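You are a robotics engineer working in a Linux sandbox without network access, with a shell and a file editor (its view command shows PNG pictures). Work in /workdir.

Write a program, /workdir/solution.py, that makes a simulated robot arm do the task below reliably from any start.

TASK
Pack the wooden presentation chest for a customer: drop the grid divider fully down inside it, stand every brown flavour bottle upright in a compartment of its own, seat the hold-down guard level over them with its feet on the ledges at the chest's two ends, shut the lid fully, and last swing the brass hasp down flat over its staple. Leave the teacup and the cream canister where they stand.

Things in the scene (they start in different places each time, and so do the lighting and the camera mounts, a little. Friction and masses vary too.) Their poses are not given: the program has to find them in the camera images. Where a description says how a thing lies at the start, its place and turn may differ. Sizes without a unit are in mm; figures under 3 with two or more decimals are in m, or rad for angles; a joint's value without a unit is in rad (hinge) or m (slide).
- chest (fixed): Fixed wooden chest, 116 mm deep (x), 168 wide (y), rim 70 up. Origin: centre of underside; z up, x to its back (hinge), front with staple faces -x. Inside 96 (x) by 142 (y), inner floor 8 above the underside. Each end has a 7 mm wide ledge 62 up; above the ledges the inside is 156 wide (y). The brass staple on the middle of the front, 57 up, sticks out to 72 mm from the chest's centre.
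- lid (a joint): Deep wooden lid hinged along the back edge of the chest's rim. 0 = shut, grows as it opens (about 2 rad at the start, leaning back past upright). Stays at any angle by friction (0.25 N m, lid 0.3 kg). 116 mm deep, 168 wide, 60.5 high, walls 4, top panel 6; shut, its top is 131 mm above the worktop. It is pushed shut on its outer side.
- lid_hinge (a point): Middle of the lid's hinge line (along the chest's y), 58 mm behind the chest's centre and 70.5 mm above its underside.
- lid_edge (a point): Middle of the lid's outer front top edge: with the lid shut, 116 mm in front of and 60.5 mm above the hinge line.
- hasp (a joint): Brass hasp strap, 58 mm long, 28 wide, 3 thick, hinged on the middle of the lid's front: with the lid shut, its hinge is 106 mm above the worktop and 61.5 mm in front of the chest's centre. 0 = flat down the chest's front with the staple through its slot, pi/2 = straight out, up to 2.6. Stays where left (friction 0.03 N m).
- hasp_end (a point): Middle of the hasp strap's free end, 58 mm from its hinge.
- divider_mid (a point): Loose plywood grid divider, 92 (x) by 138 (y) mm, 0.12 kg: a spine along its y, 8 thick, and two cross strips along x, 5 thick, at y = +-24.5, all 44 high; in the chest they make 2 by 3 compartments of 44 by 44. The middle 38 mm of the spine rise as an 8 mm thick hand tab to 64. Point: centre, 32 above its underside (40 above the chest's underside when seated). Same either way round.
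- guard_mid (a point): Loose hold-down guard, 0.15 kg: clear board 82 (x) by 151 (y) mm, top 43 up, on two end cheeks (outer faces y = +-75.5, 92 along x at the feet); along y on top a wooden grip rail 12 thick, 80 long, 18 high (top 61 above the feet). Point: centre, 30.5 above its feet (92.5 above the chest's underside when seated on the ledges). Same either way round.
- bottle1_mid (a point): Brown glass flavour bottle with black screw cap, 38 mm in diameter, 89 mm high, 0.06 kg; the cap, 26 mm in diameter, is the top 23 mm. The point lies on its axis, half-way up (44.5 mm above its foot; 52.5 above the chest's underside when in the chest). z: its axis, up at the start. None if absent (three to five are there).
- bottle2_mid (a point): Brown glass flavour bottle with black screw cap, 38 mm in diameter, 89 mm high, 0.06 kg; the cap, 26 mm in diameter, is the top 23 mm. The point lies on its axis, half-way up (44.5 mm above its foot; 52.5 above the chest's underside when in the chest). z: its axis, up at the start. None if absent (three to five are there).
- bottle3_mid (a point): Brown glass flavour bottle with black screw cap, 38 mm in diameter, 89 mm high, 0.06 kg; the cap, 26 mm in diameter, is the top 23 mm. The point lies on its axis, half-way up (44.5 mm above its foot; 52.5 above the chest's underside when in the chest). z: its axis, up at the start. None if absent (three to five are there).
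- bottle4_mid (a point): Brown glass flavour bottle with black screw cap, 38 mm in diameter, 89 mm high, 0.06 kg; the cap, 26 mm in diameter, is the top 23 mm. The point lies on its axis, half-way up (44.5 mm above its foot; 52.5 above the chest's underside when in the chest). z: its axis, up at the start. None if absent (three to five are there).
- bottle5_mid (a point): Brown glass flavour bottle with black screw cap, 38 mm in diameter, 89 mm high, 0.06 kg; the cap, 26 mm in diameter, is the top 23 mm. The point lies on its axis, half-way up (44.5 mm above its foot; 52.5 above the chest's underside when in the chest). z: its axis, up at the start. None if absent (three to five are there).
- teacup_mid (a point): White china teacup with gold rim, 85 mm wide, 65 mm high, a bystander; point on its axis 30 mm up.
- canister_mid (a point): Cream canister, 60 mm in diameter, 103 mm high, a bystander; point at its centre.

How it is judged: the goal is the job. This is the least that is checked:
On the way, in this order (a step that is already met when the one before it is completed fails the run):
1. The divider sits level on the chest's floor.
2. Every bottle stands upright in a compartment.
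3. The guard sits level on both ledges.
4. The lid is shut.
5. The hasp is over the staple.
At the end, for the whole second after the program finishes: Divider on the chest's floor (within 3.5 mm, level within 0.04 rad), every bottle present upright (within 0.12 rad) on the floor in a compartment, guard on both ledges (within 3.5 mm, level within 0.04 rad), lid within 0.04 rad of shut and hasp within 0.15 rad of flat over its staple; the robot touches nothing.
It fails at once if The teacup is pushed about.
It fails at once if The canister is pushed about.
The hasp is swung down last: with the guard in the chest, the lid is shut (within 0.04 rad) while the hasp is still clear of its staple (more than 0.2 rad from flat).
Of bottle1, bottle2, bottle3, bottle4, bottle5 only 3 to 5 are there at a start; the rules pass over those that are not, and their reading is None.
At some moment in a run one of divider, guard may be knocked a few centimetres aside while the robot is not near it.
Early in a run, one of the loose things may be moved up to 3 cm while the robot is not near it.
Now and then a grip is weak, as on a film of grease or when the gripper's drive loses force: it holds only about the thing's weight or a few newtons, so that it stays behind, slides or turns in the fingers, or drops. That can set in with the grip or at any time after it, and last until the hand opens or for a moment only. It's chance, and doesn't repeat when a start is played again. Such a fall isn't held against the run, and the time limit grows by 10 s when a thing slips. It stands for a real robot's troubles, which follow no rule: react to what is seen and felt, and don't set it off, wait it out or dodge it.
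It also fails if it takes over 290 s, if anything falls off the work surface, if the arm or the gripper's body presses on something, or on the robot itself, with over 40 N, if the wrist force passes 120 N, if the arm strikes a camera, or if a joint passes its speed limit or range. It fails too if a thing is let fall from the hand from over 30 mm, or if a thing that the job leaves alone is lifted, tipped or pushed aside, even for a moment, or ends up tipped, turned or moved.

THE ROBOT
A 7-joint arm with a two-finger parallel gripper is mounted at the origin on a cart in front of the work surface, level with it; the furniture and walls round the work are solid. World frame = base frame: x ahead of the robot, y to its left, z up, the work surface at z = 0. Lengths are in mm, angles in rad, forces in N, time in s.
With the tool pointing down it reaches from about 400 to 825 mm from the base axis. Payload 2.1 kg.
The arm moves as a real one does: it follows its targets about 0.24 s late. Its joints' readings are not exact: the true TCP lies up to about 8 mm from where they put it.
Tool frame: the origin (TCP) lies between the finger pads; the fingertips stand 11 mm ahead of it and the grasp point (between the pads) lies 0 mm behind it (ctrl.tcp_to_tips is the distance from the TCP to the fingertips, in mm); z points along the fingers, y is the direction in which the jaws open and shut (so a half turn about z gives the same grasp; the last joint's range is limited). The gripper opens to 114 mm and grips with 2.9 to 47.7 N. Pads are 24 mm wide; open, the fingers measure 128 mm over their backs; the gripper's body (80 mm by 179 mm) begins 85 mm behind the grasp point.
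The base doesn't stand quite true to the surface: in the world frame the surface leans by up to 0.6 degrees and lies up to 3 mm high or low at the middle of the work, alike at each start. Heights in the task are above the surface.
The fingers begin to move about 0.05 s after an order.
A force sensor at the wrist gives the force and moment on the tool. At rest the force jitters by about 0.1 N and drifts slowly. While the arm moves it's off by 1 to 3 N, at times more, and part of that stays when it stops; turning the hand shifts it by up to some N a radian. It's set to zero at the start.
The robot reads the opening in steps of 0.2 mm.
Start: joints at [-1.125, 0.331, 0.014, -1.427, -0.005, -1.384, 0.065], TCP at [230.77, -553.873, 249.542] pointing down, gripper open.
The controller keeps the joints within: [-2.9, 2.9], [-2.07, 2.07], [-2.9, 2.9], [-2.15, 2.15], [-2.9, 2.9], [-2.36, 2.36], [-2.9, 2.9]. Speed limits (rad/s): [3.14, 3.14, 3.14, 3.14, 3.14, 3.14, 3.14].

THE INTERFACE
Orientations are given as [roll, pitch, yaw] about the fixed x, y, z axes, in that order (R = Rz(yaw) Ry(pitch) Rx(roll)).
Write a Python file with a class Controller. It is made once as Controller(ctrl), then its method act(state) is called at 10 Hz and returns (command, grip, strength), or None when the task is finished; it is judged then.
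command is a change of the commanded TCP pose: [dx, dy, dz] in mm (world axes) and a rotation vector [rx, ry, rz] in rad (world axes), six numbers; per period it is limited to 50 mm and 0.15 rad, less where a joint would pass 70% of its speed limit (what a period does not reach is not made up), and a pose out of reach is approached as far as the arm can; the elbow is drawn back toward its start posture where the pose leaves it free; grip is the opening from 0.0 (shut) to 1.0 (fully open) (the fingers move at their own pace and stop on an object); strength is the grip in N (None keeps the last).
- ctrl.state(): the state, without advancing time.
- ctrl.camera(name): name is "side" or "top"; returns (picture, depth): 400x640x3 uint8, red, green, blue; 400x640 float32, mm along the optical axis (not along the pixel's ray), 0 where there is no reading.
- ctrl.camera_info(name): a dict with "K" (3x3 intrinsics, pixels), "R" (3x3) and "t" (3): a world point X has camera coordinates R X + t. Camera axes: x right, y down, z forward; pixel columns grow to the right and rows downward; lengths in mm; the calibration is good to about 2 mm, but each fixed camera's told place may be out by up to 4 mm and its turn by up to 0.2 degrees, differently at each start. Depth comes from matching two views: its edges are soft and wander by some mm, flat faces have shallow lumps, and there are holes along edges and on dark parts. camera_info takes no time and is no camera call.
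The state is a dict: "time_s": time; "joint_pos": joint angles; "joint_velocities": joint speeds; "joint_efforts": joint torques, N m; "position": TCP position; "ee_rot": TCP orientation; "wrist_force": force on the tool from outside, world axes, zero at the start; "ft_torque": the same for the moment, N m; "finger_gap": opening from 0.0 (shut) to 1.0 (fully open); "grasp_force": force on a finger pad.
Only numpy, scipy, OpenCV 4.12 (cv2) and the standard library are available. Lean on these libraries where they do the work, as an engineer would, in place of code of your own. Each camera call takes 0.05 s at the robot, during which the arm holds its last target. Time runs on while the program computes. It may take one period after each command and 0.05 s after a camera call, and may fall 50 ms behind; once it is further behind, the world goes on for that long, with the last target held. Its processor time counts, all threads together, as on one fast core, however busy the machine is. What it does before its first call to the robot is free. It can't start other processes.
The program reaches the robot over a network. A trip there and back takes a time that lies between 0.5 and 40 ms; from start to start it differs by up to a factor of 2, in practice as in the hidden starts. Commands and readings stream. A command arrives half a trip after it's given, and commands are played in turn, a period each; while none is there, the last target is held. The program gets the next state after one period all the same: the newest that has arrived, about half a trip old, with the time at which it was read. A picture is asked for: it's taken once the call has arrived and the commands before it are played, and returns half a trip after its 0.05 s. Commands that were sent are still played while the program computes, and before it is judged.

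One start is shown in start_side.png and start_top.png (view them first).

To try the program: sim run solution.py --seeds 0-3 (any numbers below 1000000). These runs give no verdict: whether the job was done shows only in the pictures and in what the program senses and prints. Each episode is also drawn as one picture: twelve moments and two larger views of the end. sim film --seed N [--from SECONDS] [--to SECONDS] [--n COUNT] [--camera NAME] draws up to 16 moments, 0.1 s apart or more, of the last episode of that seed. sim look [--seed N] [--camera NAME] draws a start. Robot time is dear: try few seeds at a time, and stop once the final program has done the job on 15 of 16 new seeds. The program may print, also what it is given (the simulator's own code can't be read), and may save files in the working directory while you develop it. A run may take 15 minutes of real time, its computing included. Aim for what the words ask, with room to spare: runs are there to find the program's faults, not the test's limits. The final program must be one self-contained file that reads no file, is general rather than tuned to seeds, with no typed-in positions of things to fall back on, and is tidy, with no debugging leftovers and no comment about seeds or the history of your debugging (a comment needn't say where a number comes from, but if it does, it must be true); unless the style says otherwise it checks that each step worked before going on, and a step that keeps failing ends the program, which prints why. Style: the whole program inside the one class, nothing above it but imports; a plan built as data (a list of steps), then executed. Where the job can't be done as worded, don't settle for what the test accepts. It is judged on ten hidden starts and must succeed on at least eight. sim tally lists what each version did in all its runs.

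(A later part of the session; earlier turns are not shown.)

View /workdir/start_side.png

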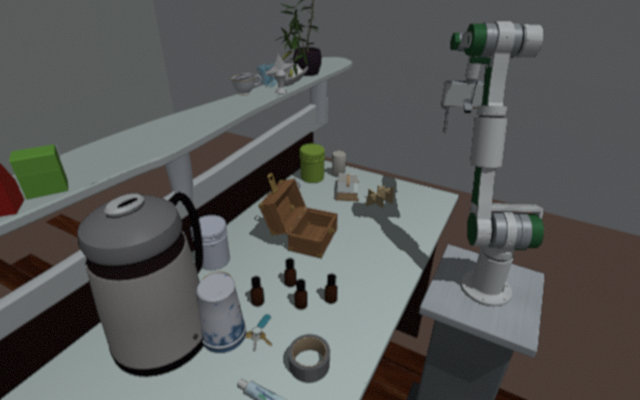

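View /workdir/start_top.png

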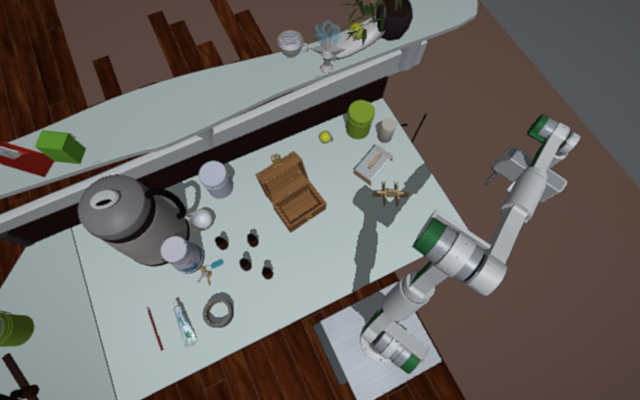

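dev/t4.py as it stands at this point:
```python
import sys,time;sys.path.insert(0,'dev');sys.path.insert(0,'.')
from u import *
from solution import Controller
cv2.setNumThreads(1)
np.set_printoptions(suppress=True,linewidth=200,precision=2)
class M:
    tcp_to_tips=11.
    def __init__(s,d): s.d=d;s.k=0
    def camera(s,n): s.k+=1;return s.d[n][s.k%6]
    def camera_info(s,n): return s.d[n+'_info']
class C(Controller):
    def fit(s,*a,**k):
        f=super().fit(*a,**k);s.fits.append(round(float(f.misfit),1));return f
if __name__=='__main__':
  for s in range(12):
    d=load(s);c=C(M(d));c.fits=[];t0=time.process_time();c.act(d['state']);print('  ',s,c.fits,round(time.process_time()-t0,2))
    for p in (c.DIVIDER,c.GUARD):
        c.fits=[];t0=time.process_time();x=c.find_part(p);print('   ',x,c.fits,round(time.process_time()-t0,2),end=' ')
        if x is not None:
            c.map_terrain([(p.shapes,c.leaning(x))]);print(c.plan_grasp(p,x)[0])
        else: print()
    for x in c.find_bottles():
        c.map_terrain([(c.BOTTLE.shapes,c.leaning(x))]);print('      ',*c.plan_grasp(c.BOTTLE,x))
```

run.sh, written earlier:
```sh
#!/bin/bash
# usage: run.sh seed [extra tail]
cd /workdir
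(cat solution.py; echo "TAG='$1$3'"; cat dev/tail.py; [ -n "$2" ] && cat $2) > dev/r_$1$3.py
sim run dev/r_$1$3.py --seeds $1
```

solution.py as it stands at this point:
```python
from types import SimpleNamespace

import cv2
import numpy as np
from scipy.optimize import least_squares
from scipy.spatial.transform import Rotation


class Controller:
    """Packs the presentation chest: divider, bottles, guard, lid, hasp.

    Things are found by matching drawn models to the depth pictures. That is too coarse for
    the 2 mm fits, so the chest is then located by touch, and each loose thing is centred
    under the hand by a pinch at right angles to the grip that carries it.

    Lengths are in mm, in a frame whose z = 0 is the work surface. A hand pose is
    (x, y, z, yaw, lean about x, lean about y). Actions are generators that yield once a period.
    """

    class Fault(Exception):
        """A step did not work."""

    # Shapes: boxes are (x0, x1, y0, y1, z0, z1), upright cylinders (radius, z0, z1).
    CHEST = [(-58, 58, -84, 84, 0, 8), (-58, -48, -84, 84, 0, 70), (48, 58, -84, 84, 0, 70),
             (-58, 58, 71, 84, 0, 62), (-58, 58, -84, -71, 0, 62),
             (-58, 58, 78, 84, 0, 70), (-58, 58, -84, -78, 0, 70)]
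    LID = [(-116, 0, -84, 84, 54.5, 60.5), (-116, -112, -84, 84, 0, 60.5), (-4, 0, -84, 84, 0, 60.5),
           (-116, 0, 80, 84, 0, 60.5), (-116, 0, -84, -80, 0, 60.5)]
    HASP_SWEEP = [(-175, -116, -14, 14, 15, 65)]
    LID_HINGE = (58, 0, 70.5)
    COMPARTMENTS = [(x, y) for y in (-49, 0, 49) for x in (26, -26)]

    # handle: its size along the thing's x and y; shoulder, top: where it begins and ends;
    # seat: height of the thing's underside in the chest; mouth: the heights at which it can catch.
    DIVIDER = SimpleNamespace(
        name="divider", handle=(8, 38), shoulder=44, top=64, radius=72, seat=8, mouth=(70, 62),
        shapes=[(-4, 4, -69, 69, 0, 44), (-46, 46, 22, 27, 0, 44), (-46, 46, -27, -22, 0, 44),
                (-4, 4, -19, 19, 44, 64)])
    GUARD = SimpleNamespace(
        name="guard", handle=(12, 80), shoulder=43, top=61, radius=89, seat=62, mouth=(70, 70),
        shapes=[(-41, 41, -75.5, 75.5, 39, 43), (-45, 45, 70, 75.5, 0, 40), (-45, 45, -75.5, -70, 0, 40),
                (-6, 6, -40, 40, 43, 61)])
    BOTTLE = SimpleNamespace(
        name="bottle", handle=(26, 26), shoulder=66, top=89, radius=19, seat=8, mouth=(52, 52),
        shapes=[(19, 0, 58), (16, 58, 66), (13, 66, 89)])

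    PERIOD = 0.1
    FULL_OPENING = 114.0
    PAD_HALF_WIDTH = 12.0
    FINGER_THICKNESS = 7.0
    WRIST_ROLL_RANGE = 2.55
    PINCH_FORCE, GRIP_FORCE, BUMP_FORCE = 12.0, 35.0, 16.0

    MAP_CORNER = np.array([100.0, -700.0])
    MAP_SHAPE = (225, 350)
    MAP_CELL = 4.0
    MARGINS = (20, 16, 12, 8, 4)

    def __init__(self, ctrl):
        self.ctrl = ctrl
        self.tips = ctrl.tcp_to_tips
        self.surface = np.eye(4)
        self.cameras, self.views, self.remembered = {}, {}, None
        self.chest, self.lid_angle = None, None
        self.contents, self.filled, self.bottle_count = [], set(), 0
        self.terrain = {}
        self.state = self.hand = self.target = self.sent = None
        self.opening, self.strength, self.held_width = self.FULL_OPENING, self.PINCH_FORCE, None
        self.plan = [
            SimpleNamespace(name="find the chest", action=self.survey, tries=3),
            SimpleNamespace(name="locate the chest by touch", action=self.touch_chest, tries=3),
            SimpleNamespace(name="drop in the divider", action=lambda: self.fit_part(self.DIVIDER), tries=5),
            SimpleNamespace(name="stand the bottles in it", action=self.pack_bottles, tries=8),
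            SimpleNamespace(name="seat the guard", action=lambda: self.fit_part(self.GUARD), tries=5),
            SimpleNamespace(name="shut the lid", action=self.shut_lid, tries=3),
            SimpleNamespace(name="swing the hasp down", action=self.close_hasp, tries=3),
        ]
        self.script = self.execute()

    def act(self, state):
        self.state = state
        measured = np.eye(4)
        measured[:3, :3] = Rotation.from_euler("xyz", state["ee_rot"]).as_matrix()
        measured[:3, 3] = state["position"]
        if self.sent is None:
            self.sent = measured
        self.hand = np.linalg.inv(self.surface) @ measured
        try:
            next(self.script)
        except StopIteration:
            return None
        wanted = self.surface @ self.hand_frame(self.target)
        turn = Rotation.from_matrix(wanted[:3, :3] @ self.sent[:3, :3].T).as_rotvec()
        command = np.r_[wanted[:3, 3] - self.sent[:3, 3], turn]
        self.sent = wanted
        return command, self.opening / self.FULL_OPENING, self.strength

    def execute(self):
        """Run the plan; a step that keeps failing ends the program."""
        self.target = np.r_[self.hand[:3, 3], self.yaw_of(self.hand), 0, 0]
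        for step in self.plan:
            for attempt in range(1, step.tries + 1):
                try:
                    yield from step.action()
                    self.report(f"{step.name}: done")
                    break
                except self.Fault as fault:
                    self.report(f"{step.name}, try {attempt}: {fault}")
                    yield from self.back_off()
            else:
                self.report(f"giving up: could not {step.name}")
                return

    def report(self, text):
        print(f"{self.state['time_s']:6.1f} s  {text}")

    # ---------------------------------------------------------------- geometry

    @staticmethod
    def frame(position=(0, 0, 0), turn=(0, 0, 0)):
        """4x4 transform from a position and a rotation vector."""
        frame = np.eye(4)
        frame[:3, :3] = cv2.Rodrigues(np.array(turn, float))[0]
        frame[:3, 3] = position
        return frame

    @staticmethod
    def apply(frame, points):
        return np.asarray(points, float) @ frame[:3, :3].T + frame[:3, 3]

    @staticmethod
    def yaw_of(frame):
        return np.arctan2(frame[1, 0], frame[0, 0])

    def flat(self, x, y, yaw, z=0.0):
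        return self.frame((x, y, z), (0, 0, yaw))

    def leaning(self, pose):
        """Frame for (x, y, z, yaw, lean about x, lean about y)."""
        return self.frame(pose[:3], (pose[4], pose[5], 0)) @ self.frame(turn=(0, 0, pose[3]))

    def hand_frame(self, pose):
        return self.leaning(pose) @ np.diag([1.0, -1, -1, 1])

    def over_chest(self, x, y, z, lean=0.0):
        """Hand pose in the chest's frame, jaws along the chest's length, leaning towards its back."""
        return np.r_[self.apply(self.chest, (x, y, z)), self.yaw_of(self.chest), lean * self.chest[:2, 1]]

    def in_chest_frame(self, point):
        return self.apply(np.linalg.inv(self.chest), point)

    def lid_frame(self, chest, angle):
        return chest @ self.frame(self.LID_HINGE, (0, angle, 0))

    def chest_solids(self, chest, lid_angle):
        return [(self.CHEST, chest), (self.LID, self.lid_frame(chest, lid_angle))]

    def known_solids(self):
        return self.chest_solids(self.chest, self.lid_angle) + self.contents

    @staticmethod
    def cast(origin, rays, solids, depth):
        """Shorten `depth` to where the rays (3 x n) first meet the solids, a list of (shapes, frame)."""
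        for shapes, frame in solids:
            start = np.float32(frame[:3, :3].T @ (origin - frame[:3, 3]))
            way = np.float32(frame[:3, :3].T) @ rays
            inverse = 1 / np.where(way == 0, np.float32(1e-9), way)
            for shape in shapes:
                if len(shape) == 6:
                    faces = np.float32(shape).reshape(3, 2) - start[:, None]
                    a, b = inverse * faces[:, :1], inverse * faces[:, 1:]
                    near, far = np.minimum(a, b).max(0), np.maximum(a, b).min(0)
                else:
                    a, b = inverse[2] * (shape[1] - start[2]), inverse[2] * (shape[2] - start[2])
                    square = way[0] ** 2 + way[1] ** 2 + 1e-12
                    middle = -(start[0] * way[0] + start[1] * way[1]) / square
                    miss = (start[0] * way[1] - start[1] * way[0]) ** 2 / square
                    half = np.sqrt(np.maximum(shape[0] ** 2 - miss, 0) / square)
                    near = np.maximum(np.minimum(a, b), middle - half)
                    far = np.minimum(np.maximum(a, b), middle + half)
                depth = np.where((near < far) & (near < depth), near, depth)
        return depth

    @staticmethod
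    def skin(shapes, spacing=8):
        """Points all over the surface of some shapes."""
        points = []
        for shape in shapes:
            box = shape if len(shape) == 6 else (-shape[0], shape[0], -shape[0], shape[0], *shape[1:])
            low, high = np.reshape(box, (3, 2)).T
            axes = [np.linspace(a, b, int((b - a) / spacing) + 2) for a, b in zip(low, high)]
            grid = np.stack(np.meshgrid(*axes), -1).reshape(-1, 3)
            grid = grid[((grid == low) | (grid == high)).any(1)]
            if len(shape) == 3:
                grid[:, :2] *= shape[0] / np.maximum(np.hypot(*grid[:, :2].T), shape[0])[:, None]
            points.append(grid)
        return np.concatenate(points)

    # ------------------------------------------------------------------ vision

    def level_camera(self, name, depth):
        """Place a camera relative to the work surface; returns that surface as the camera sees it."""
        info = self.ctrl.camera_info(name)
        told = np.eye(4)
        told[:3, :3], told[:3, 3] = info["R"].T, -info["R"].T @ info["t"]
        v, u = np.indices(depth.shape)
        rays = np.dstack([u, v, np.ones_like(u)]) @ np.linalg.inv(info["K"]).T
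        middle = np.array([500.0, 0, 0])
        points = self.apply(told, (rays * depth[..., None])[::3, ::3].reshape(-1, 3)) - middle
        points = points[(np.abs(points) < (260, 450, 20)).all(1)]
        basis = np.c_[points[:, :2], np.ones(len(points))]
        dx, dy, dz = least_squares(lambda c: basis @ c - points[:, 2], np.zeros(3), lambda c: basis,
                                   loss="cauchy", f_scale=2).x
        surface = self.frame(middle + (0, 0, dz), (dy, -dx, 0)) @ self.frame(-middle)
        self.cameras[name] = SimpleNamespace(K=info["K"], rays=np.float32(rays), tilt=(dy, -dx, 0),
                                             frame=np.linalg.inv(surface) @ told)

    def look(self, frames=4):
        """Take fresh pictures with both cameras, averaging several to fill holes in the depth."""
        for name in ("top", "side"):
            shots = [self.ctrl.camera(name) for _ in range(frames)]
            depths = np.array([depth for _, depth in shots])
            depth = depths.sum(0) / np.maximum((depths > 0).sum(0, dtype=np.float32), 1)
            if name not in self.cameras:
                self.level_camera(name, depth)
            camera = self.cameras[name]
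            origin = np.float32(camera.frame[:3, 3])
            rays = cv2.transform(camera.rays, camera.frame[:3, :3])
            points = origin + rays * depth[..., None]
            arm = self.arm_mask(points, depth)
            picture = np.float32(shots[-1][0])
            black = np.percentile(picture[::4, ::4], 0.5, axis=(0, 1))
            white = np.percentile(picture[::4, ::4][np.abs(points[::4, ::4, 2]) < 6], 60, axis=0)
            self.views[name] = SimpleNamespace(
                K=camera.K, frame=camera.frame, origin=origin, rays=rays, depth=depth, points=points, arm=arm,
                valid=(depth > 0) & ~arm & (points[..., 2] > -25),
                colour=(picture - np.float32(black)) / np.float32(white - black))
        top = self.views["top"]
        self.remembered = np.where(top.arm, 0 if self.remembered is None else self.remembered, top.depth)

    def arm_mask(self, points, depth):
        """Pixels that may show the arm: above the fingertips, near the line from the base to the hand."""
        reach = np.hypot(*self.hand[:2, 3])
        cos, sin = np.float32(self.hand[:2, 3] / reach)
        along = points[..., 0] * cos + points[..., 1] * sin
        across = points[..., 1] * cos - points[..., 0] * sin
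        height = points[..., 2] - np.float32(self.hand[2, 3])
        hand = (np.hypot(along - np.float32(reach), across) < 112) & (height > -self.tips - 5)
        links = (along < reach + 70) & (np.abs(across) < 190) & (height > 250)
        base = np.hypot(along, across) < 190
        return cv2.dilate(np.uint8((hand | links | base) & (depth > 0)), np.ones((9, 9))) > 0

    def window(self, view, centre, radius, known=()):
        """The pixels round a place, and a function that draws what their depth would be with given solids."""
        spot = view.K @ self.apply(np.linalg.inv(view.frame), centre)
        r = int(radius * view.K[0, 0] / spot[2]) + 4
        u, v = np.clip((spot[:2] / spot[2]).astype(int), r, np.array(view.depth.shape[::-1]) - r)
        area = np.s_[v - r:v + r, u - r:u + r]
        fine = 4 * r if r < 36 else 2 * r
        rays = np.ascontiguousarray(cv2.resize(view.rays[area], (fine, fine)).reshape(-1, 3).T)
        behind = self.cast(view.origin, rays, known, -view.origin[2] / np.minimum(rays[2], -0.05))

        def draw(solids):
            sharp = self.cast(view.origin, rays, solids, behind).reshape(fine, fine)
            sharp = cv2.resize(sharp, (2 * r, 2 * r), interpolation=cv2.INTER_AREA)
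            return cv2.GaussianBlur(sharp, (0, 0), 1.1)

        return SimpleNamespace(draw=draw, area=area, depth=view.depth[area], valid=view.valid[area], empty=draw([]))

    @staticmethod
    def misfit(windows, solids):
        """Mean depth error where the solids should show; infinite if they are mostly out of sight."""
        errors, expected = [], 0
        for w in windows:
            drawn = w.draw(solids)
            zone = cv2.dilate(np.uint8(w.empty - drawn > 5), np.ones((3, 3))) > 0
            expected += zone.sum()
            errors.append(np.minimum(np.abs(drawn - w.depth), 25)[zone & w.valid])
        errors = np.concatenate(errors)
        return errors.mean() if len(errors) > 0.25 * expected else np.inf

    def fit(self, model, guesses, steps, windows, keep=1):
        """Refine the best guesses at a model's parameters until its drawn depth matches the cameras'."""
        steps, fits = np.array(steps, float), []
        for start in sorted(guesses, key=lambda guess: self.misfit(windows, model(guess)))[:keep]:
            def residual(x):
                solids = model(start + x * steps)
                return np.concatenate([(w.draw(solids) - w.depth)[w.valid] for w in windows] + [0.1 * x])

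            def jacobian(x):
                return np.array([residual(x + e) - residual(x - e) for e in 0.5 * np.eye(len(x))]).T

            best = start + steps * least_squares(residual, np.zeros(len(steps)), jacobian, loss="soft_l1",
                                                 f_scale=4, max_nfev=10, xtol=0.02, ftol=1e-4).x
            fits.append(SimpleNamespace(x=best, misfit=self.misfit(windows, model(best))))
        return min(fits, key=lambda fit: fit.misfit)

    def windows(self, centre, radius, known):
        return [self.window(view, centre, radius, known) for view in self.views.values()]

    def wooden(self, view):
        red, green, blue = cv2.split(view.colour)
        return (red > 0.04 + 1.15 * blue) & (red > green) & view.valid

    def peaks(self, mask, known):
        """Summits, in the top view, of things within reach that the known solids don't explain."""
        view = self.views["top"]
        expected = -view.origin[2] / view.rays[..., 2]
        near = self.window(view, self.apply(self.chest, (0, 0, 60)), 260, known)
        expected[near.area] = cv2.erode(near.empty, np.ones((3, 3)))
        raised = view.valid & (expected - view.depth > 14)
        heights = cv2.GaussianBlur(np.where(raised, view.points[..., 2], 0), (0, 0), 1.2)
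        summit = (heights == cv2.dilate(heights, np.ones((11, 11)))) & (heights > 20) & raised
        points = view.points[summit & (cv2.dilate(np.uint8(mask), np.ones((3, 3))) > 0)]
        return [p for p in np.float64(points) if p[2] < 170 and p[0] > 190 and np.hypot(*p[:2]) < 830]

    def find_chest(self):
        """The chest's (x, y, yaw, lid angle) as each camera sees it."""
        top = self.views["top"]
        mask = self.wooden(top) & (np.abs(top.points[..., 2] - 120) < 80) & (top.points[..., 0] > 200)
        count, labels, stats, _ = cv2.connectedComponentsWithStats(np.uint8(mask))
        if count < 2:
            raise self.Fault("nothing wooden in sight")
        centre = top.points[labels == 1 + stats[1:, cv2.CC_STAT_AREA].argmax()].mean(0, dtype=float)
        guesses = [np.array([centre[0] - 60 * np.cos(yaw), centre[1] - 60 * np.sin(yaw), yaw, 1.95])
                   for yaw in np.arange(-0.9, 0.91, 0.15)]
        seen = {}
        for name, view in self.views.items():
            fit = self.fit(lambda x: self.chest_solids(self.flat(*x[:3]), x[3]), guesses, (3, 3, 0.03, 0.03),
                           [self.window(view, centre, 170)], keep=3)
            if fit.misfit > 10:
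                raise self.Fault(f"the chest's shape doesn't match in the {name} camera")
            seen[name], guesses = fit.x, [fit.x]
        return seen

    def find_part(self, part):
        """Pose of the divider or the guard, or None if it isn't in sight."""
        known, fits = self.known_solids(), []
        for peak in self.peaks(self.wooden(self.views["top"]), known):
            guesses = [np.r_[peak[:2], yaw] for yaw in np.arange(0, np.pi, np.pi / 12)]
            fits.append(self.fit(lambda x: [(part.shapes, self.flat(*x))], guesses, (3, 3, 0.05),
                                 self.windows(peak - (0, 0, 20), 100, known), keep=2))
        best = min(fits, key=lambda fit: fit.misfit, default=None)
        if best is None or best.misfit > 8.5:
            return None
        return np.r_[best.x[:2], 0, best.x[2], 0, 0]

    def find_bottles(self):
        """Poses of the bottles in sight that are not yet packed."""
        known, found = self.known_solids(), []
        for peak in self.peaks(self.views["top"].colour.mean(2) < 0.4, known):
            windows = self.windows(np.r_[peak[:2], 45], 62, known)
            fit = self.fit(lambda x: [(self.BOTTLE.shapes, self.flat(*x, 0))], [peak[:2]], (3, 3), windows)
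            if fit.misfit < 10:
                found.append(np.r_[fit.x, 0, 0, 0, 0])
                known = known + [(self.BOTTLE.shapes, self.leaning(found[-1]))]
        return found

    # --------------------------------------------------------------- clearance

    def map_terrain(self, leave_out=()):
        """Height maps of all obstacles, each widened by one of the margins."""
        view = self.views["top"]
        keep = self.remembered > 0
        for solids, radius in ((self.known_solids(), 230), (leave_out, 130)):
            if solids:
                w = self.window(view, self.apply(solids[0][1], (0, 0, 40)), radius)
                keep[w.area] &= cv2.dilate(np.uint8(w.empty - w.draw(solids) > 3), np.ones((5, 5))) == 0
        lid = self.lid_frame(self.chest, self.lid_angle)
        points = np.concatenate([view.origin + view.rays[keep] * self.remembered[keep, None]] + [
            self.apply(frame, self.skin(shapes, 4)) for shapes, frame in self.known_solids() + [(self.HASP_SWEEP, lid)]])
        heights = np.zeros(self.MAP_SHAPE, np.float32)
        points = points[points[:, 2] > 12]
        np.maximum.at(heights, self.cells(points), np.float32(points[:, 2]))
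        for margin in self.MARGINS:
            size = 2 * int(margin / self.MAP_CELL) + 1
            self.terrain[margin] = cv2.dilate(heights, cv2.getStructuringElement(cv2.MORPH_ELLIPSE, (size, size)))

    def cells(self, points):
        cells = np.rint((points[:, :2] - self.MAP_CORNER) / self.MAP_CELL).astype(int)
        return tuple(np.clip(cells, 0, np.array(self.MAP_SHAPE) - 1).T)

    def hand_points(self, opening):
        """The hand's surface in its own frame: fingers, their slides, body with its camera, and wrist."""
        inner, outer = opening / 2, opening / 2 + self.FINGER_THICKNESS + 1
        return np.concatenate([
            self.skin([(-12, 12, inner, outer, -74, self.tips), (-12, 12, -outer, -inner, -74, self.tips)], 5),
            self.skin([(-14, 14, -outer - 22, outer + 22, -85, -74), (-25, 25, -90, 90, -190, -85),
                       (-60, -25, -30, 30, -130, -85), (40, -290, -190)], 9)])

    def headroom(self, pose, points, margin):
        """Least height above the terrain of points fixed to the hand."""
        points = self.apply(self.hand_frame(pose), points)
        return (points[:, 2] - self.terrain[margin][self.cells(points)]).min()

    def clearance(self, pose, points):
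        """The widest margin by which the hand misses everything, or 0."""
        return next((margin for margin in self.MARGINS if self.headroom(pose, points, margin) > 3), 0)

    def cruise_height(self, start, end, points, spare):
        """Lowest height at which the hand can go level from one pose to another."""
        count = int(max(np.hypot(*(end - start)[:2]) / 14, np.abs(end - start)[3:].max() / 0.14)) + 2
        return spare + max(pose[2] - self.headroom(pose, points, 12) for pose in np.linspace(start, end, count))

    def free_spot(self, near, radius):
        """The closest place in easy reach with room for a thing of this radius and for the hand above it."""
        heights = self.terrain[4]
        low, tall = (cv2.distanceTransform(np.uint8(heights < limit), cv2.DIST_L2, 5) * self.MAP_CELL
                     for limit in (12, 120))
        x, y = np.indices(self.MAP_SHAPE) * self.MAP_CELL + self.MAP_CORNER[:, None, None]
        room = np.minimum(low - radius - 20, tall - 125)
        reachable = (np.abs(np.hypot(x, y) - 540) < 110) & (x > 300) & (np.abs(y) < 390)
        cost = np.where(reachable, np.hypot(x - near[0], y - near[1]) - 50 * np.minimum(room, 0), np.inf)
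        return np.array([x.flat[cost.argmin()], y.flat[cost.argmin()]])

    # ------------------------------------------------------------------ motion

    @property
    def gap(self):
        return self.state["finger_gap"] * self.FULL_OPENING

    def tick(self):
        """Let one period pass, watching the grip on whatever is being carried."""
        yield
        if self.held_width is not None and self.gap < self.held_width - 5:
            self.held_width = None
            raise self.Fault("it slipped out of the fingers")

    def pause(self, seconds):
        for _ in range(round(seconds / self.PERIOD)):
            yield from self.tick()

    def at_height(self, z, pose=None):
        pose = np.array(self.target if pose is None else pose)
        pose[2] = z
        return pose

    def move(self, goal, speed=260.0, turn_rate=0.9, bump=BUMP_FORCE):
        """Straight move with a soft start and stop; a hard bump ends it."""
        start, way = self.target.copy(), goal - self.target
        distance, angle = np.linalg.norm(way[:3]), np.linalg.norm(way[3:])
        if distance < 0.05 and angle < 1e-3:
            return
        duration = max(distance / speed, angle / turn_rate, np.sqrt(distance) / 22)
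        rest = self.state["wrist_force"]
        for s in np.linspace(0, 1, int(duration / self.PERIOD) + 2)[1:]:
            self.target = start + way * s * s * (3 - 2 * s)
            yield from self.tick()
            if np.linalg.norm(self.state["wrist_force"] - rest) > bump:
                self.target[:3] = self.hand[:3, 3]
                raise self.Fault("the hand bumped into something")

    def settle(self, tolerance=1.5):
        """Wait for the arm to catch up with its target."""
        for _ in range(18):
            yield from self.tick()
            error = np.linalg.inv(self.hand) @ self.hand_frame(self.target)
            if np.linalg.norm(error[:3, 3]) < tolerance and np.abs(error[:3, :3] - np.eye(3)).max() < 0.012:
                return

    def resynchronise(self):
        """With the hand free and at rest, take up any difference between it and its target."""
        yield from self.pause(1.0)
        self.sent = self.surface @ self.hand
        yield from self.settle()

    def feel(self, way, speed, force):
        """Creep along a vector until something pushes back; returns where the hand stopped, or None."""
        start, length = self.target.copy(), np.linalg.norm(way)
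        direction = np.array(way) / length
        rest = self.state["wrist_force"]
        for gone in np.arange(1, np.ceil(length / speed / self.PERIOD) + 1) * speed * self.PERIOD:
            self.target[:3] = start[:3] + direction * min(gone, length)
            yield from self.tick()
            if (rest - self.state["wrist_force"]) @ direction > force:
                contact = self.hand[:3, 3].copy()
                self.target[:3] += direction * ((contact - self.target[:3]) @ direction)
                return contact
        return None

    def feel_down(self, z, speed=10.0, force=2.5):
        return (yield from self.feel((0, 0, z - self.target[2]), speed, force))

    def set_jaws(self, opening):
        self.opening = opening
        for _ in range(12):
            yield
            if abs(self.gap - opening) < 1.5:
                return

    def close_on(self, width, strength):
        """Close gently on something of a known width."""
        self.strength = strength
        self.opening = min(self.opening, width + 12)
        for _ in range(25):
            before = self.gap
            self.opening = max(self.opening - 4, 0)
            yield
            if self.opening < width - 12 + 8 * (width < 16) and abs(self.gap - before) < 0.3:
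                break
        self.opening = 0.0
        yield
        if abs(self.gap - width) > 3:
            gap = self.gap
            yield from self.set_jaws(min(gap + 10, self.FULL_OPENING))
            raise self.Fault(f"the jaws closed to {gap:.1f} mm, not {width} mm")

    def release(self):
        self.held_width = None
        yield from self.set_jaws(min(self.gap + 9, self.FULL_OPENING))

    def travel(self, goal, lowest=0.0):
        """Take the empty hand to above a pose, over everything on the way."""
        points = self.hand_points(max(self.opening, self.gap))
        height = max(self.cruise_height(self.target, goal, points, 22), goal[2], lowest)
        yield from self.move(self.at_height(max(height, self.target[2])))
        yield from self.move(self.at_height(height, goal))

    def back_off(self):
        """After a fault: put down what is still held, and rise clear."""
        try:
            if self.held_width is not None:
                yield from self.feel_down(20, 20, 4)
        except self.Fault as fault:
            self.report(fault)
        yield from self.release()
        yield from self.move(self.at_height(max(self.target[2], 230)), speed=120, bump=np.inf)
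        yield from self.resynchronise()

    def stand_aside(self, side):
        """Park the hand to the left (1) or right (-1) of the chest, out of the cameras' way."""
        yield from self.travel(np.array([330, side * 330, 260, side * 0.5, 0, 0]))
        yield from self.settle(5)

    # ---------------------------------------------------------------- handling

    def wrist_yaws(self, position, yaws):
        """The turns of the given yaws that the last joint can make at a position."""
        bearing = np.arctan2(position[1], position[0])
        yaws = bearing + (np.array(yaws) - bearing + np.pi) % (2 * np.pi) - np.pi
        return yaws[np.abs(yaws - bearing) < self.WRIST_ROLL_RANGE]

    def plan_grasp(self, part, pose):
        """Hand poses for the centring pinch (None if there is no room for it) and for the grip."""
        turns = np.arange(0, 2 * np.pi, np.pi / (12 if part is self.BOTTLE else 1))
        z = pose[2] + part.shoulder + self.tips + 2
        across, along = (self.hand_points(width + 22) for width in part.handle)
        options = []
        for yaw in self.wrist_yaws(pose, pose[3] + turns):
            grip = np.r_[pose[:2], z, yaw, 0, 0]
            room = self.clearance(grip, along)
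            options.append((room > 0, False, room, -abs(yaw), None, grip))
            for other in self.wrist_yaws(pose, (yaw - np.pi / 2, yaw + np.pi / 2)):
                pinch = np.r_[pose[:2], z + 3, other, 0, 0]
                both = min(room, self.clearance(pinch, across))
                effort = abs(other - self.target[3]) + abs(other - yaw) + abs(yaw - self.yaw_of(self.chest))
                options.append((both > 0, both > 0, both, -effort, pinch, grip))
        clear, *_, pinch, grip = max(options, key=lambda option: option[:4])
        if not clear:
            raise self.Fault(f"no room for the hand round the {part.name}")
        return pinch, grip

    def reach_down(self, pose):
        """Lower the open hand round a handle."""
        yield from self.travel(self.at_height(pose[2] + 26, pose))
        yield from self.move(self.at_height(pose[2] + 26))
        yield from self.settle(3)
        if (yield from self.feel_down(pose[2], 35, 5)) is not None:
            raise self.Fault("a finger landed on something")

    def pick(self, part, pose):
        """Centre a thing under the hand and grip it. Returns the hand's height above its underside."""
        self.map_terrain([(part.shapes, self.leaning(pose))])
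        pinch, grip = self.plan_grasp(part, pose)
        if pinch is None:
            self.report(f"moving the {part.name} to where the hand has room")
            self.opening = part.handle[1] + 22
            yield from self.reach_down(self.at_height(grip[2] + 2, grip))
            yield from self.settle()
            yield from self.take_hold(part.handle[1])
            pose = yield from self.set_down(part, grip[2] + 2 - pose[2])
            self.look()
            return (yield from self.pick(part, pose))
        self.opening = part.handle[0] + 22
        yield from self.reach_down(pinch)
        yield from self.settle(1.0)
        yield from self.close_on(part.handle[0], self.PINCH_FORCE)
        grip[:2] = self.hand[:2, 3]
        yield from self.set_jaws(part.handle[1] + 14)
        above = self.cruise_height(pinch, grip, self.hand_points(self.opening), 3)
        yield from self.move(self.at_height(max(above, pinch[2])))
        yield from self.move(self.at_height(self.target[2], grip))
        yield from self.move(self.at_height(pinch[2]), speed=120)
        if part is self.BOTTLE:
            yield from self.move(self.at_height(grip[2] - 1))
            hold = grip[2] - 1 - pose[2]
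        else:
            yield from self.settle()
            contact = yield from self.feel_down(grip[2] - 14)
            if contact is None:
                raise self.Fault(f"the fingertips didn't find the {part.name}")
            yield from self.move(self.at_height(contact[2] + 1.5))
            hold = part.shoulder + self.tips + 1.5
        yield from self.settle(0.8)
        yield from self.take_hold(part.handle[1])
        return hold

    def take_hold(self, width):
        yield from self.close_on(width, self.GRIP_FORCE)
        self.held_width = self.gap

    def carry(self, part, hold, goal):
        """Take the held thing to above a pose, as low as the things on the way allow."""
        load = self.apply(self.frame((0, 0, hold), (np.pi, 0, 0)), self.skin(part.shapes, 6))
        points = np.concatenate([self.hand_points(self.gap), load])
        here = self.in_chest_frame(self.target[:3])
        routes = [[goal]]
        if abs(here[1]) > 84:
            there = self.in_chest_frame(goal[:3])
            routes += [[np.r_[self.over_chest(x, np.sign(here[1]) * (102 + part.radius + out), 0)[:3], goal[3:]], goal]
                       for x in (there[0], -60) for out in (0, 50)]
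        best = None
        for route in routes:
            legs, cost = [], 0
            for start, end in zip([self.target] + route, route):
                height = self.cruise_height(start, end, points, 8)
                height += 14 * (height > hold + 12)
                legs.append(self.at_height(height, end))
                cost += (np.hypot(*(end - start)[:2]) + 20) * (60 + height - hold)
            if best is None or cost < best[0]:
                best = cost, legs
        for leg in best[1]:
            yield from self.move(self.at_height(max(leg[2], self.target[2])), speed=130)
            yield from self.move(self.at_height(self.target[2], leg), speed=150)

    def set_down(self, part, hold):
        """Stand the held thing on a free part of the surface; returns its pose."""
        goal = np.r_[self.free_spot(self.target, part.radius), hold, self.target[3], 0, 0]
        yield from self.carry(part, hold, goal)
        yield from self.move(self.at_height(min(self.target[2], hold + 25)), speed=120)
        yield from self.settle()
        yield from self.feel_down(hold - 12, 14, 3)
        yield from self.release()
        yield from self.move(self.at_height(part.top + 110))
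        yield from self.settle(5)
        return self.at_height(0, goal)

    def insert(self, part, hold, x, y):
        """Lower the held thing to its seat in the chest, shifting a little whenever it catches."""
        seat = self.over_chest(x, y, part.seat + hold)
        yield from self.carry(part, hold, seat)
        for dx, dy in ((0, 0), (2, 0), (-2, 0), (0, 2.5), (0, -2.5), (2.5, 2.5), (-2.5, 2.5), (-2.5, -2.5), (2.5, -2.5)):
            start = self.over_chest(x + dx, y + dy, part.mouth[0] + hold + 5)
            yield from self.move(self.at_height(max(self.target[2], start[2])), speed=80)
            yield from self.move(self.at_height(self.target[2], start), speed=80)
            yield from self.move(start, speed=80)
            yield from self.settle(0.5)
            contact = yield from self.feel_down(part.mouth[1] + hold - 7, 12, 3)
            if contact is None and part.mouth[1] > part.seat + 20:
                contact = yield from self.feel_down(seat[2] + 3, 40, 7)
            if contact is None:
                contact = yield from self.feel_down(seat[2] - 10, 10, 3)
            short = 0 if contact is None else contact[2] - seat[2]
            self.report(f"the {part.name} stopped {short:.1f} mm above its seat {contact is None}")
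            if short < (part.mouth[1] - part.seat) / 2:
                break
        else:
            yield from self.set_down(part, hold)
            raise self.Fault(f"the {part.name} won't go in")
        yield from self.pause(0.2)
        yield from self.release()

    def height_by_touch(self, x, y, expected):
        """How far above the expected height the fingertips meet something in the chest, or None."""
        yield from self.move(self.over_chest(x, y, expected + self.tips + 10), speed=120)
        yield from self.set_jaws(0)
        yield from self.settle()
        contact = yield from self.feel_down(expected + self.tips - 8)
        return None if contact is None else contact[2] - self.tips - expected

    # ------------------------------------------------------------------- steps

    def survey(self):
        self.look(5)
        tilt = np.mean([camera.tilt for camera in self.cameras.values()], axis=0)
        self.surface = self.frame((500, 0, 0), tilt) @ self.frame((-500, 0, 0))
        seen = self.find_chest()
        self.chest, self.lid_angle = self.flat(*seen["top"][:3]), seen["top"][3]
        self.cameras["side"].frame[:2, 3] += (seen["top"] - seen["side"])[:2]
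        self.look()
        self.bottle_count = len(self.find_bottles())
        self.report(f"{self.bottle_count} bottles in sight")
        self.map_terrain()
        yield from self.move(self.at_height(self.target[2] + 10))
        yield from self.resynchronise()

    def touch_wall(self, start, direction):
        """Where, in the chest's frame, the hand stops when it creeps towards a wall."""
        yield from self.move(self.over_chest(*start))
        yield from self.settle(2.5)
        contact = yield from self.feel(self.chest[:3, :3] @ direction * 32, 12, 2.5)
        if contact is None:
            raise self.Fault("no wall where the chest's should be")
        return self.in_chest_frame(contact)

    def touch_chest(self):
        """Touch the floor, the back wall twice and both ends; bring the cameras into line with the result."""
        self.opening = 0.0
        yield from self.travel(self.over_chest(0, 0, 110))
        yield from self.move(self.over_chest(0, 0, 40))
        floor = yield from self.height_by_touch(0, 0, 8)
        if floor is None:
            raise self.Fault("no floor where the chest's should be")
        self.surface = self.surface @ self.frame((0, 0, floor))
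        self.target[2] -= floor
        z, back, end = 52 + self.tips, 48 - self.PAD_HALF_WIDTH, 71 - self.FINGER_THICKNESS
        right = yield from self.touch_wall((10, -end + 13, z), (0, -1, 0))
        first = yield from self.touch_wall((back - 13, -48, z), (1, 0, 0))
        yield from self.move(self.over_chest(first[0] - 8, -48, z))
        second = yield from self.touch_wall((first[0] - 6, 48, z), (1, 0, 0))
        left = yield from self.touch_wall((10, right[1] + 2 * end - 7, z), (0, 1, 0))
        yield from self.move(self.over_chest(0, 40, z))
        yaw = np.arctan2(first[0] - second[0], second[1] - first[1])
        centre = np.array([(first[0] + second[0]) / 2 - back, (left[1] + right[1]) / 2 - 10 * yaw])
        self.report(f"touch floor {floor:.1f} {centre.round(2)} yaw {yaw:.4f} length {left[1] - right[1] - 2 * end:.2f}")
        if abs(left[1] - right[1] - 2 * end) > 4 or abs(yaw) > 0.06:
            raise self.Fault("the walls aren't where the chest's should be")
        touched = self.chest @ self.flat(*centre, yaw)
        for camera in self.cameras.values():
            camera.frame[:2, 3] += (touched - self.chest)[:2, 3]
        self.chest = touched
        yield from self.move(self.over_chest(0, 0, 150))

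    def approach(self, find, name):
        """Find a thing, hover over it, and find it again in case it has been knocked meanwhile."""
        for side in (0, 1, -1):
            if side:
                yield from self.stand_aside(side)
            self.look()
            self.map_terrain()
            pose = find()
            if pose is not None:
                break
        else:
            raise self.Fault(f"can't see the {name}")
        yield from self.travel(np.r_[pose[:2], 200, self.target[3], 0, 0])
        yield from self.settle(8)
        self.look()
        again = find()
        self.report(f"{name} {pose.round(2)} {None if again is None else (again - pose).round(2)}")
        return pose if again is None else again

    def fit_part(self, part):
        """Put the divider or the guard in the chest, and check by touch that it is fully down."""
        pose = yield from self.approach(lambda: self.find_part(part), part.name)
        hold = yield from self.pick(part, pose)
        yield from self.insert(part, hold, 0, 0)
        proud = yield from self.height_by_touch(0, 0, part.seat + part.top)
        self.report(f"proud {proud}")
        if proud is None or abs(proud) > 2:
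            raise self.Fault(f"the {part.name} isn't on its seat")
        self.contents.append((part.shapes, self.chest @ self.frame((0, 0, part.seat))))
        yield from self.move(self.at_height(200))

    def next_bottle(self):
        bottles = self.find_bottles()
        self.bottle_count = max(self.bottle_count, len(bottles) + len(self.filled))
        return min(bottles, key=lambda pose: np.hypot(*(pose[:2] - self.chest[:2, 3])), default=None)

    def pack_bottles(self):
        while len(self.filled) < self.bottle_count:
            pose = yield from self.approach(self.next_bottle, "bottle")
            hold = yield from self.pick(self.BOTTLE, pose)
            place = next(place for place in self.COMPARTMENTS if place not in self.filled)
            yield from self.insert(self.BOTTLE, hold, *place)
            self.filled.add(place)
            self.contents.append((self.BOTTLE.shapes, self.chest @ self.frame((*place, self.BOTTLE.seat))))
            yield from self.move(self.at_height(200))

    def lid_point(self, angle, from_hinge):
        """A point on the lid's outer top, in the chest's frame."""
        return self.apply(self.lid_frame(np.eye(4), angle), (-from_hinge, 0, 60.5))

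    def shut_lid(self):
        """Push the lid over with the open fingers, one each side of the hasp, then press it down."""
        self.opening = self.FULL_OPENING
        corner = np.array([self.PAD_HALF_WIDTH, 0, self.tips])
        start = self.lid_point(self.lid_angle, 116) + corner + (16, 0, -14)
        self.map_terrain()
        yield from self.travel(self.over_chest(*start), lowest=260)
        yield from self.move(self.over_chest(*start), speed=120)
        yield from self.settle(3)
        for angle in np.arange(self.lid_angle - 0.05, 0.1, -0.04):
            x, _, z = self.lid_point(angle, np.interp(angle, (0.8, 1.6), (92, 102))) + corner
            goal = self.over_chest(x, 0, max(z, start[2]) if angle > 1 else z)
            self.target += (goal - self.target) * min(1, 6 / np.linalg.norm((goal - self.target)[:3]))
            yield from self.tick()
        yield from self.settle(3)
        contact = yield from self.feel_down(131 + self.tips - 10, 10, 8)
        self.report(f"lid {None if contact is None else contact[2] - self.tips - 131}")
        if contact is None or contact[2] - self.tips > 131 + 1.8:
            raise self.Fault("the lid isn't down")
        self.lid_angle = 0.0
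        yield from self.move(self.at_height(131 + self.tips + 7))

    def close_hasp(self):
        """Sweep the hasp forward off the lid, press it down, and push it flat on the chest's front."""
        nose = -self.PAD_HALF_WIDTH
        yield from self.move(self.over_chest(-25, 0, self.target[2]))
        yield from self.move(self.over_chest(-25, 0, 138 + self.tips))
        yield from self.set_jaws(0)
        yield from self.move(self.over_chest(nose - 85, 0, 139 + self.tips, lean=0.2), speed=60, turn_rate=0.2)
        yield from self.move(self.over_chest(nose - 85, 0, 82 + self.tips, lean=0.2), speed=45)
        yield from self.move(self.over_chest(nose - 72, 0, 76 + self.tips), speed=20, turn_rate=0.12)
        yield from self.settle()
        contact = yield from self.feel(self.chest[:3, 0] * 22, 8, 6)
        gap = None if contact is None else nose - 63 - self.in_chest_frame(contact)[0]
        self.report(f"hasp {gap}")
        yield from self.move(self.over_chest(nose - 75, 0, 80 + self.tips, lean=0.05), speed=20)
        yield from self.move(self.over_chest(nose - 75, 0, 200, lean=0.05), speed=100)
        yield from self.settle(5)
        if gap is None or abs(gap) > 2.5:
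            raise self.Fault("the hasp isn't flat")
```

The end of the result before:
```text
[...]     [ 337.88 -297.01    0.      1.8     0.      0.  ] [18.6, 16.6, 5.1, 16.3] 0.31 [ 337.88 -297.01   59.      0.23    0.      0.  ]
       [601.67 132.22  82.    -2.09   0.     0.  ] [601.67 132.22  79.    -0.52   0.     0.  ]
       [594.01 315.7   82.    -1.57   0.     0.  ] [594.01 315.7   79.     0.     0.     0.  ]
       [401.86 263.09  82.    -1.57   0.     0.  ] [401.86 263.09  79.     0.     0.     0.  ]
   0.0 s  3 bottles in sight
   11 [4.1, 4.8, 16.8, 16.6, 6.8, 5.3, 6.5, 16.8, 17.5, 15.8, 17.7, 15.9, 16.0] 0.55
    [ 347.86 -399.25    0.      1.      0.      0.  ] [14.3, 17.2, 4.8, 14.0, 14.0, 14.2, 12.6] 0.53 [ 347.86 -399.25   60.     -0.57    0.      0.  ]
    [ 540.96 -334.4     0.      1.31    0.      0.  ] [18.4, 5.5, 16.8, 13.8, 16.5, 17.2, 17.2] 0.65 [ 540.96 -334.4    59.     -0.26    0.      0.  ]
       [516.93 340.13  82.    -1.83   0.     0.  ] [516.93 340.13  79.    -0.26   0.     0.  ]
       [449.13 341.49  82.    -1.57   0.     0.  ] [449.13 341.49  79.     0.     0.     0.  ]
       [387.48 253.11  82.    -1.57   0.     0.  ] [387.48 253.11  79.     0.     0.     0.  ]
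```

```bash
cd /workdir; python3 - <<'E'
s=open('solution.py').read()
a=s.index('        """Mean depth error where'); b=s.index('    def fit(self')
s=s[:a]+'''        """Mean depth error where the solids should show, in the camera that agrees best."""
        best = np.inf
        for w in windows:
            drawn = w.draw(solids)
            zone = cv2.dilate(np.uint8(w.empty - drawn > 5), np.ones((3, 3))) > 0
            if (zone & w.valid).sum() > 0.5 * zone.sum() + 20:
                best = min(best, np.minimum(np.abs(drawn - w.depth), 25)[zone & w.valid].mean())
        return best

'''+s[b:]
open('solution.py','w').write(s)
E
OMP_NUM_THREADS=1 python3 dev/t4.py | grep -v '^       '| cut -c1-110; time dev/run.sh 3
```

```text
   0.0 s  4 bottles in sight
   0 [4.9, 5.6, 17.4, 5.9, 6.0, 6.6, 7.2, 15.6, 15.2] 0.48
    [ 481.51 -329.28    0.      0.65    0.      0.  ] [14.4, 12.3, 4.1, 10.9, 13.2, 11.0] 0.4 [ 481.51 -329.28
    [ 646.46 -216.19    0.      1.46    0.      0.  ] [11.4, 3.5, 15.4, 17.7, 15.0, 15.8] 0.47 None
   0.0 s  5 bottles in sight
   1 [4.4, 7.0, 12.2, 16.9, 4.5, 4.7, 5.5, 4.5, 5.5, 15.8, 15.5, 15.3] 0.48
    [ 358.93 -396.24    0.      0.28    0.      0.  ] [12.6, 15.3, 3.2, 16.7, 12.0, 10.4] 0.44 [ 358.93 -396.2
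    [ 454.97 -240.8     0.      2.84    0.      0.  ] [18.4, 3.1, 16.4, 3.2, 14.5, 16.8] 0.5 [ 454.97 -240.8  
   0.0 s  5 bottles in sight
   2 [4.6, 5.6, inf, 5.8, 4.8, 5.5, 17.3, 7.7, 6.1] 0.44
    [ 465.68 -327.76    0.      1.38    0.      0.  ] [12.4, 10.7, 12.3, inf, 3.6, 12.3] 0.39 [ 465.68 -327.76
    [ 583.59 -244.4     0.      0.61    0.      0.  ] [18.4, 11.0, 4.2, inf, 16.5, 16.0] 0.48 [ 583.59 -244.4 
   0.0 s  5 bottles in sight
   3 [5.0, 6.9, 15.7, 5.1, 5.4, 17.0, 6.1, 4.7, 4.0, 15.7] 0.44
    [ 622.9  -233.05    0.      0.22    0.      0.  ] [11.2, 3.3, 17.2, 10.8, 11.4] 0.32 [ 622.9  -233.05   60
    [ 456.85 -412.29    0.      1.11    0.      0.  ] [17.6, 12.4, 3.3, 16.7, 16.9] 0.38 [ 456.85 -412.29   59
   0.0 s  4 bottles in sight
   4 [4.6, 6.5, inf, 15.1, 5.4, 5.3, 6.4, 5.6, 14.8, 15.6] 0.5
    [ 410.19 -190.15    0.      2.76    0.      0.  ] [12.6, 16.5, 16.7, 3.7, 13.9, 12.5] 0.48 [ 410.19 -190.1
    [ 574.66 -395.94    0.      1.38    0.      0.  ] [18.5, 3.6, 3.5, 16.1, 17.7, 16.9] 0.45 [ 574.66 -395.94
   0.0 s  3 bottles in sight
   5 [5.1, 5.6, 16.1, 17.0, 5.2, 4.5, 17.0, 4.9, 16.0, 15.4] 0.51
    [ 448.63 -316.65    0.      1.85    0.      0.  ] [13.1, 13.5, 12.8, 3.6, 12.6, 11.9] 0.44 [ 448.63 -316.6
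    [ 564.85 -195.02    0.      2.53    0.      0.  ] [18.3, 3.9, 3.6, 15.8, 18.9, 16.9] 0.48 [ 564.85 -195.02
   0.0 s  4 bottles in sight
   6 [4.2, 5.7, inf, 15.9, 4.0, 4.4, 4.2, 5.4, 15.9] 0.43
    [ 455.02 -323.86    0.      2.37    0.      0.  ] [12.6, inf, 3.4, 13.4] 0.31 [ 455.02 -323.86   60.     -
    [ 297.05 -320.6     0.      1.69    0.      0.  ] [19.1, inf, 15.0, 4.7] 0.27 [ 297.05 -320.6    59.      
   0.0 s  5 bottles in sight
   7 [5.1, 4.9, 16.4, 4.9, 3.7, 17.8, 7.9, 3.8, 3.5, 15.1] 0.44
    [ 602.85 -384.13    0.      2.67    0.      0.  ] [3.1, 15.5, 16.1, 13.5, 11.8] 0.4 [ 602.85 -384.13   60.
    [ 438.72 -206.      0.      0.9     0.      0.  ] [13.3, 3.8, 19.1, 15.8, 17.2] 0.45 [ 438.72 -206.     59
   0.0 s  3 bottles in sight
   8 [4.5, 5.7, 17.0, 6.4, 4.9, 4.2, 16.6, 15.7] 0.39
    [ 456.77 -277.38    0.      2.82    0.      0.  ] [11.9, 3.8, 14.8, 13.1, 10.9, 12.3] 0.4 [ 456.77 -277.38
    [ 317.69 -346.      0.      3.11    0.      0.  ] [18.1, 17.3, 5.7, 15.9, 16.7, 17.2] 0.48 [ 317.69 -346. 
   0.0 s  3 bottles in sight
   9 [5.0, 5.3, 4.7, 17.0, 17.3, 5.8, 5.2, 16.2, 15.7] 0.4
    [ 490.82 -247.74    0.      0.25    0.      0.  ] [3.1, 14.1, 11.3, 11.8] 0.3 [ 490.82 -247.74   60.     -
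    [ 331.63 -308.02    0.      2.03    0.      0.  ] [16.9, 5.4, 16.5, 17.0] 0.33 [ 331.63 -308.02   59.     
   0.0 s  3 bottles in sight
   10 [4.9, 5.4, 16.3, 5.3, 5.8, 5.1, 16.5] 0.35
    [ 593.49 -309.36    0.      2.09    0.      0.  ] [11.4, 3.4, 14.0, 12.4] 0.28 [ 593.49 -309.36   60.     
    [ 337.88 -297.01    0.      1.8     0.      0.  ] [14.7, 15.8, 4.1, 15.8] 0.33 [ 337.88 -297.01   59.     
   0.0 s  3 bottles in sight
   11 [4.1, 4.8, 16.5, 16.7, 6.8, 5.0, 6.3, 16.7, 16.1, 15.4, 15.5, 15.7, 15.6] 0.56
    None [11.5, 16.0, 9.1, 13.5, 11.9, 11.0, 11.4] 0.56 
    [ 540.96 -334.4     0.      1.31    0.      0.  ] [16.7, 3.7, 17.1, 12.9, 16.2, 16.8, 16.7] 0.61 [ 540.96 
seed 3: stopped at 168.27 s: the program stopped with an error, or used up its computing time (168.27 s, 3.3 s of it while the program computed)
  peaks (forces smoothed over 0.04 s; joint_speed as a share of its limit): {'wrist_N': 41.0, 'joint_speed': 0.4}
  printed:
    Traceback (most recent call last):
      File "/workdir/dev/r_3.py", line 849, in act
        pickle.dump((self.infos,self.looks),open('/workdir/data/looks_%s.pk'%TAG,'wb'))
        ~~~~~~~~~~~^^^^^^^^^^^^^^^^^^^^^^^^^^^^^^^^^^^^^^^^^^^^^^^^^^^^^^^^^^^^^^^^^^^^
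    OSError: [Errno 27] File too large
       0.0 s  5 bottles in sight
       3.2 s  find the chest: done
      16.8 s  touch floor -0.4 [-2.99 -1.46] yaw -0.0091 length -0.84
      17.3 s  locate the chest by touch: done
      19.7 s  divider [ 620.44 -234.68    0.      0.21    0.      0.  ] [-0.42 -0.04  0.    0.01  0.    0.  ]
      36.1 s  the divider stopped 5.4 mm above its seat False
      38.7 s  proud -0.05816760629437567
      39.2 s  drop in the divider: done
      40.6 s  bottle [499.42 129.6    0.     0.     0.     0.  ] [-0.05  0.2   0.    0.    0.    0.  ]
      55.3 s  the bottle stopped -2.1 mm above its seat False
      58.4 s  bottle [578.69 208.67   0.     0.     0.     0.  ] [-0.25 -1.61  0.    0.    0.    0.  ]
      73.8 s  the bottle stopped -1.3 mm above its seat False
      76.7 s  bottle [440.93 240.99   0.     0.     0.     0.  ] [0.44 0.47 0.   0.   0.   0.  ]
      90.8 s  the bottle stopped 58.9 mm above its seat False
      91.1 s  stand the bottles in it, try 1: the hand bumped into something
      95.6 s  bottle [680.87 200.51   0.     0.     0.     0.  ] [ 0.6 -0.   0.   0.   0.   0. ]
     110.8 s  the bottle stopped 19.4 mm above its seat False
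     111.6 s  stand the bottles in it, try 2: the hand bumped into something
     116.5 s  bottle [464.61 340.29   0.     0.     0.     0.  ] [   1.87 -432.35    0.      0.      0.      0.  ]
     116.5 s  stand the bottles in it, try 3: no room for the hand round the bottle
     121.0 s  bottle [467.3  -91.39   0.     0.     0.     0.  ] [ -2.71 431.58   0.     0.     0.     0.  ]
     138.9 s  the bottle stopped -2.8 mm above its seat False
     144.9 s  bottle [469.05 -86.47   0.     0.     0.     0.  ] None
     144.9 s  stand the bottles in it, try 4: no room for the hand round the bottle
     148.0 s  bottle [470.65 -94.21   0.     0.     0.     0.  ] None
     148.0 s  stand the bottles in it, try 5: no room for the hand round the bottle
     151.3 s  bottle [535.48 -50.09   0.     0.     0.     0.  ] None
     151.3 s  stand the bottles in it, try 6: no room for the hand round the bottle
     158.7 s  bottle [469.14 -85.75   0.     0.     0.     0.  ] None
     158.7 s  stand the bottles in it, try 7: no room for the hand round the bottle
     166.1 s  bottle [468.85 -87.34   0.     0.     0.     0.  ] None
     166.1 s  stand the bottles in it, try 8: no room for the hand round the bottle
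     168.3 s  giving up: could not stand the bottles in it
seed 3 drawn, picture: /workdir/pics/film_16_3.png
1 run

real	5m7.708s
user	0m0.033s
sys	0m0.012s
```

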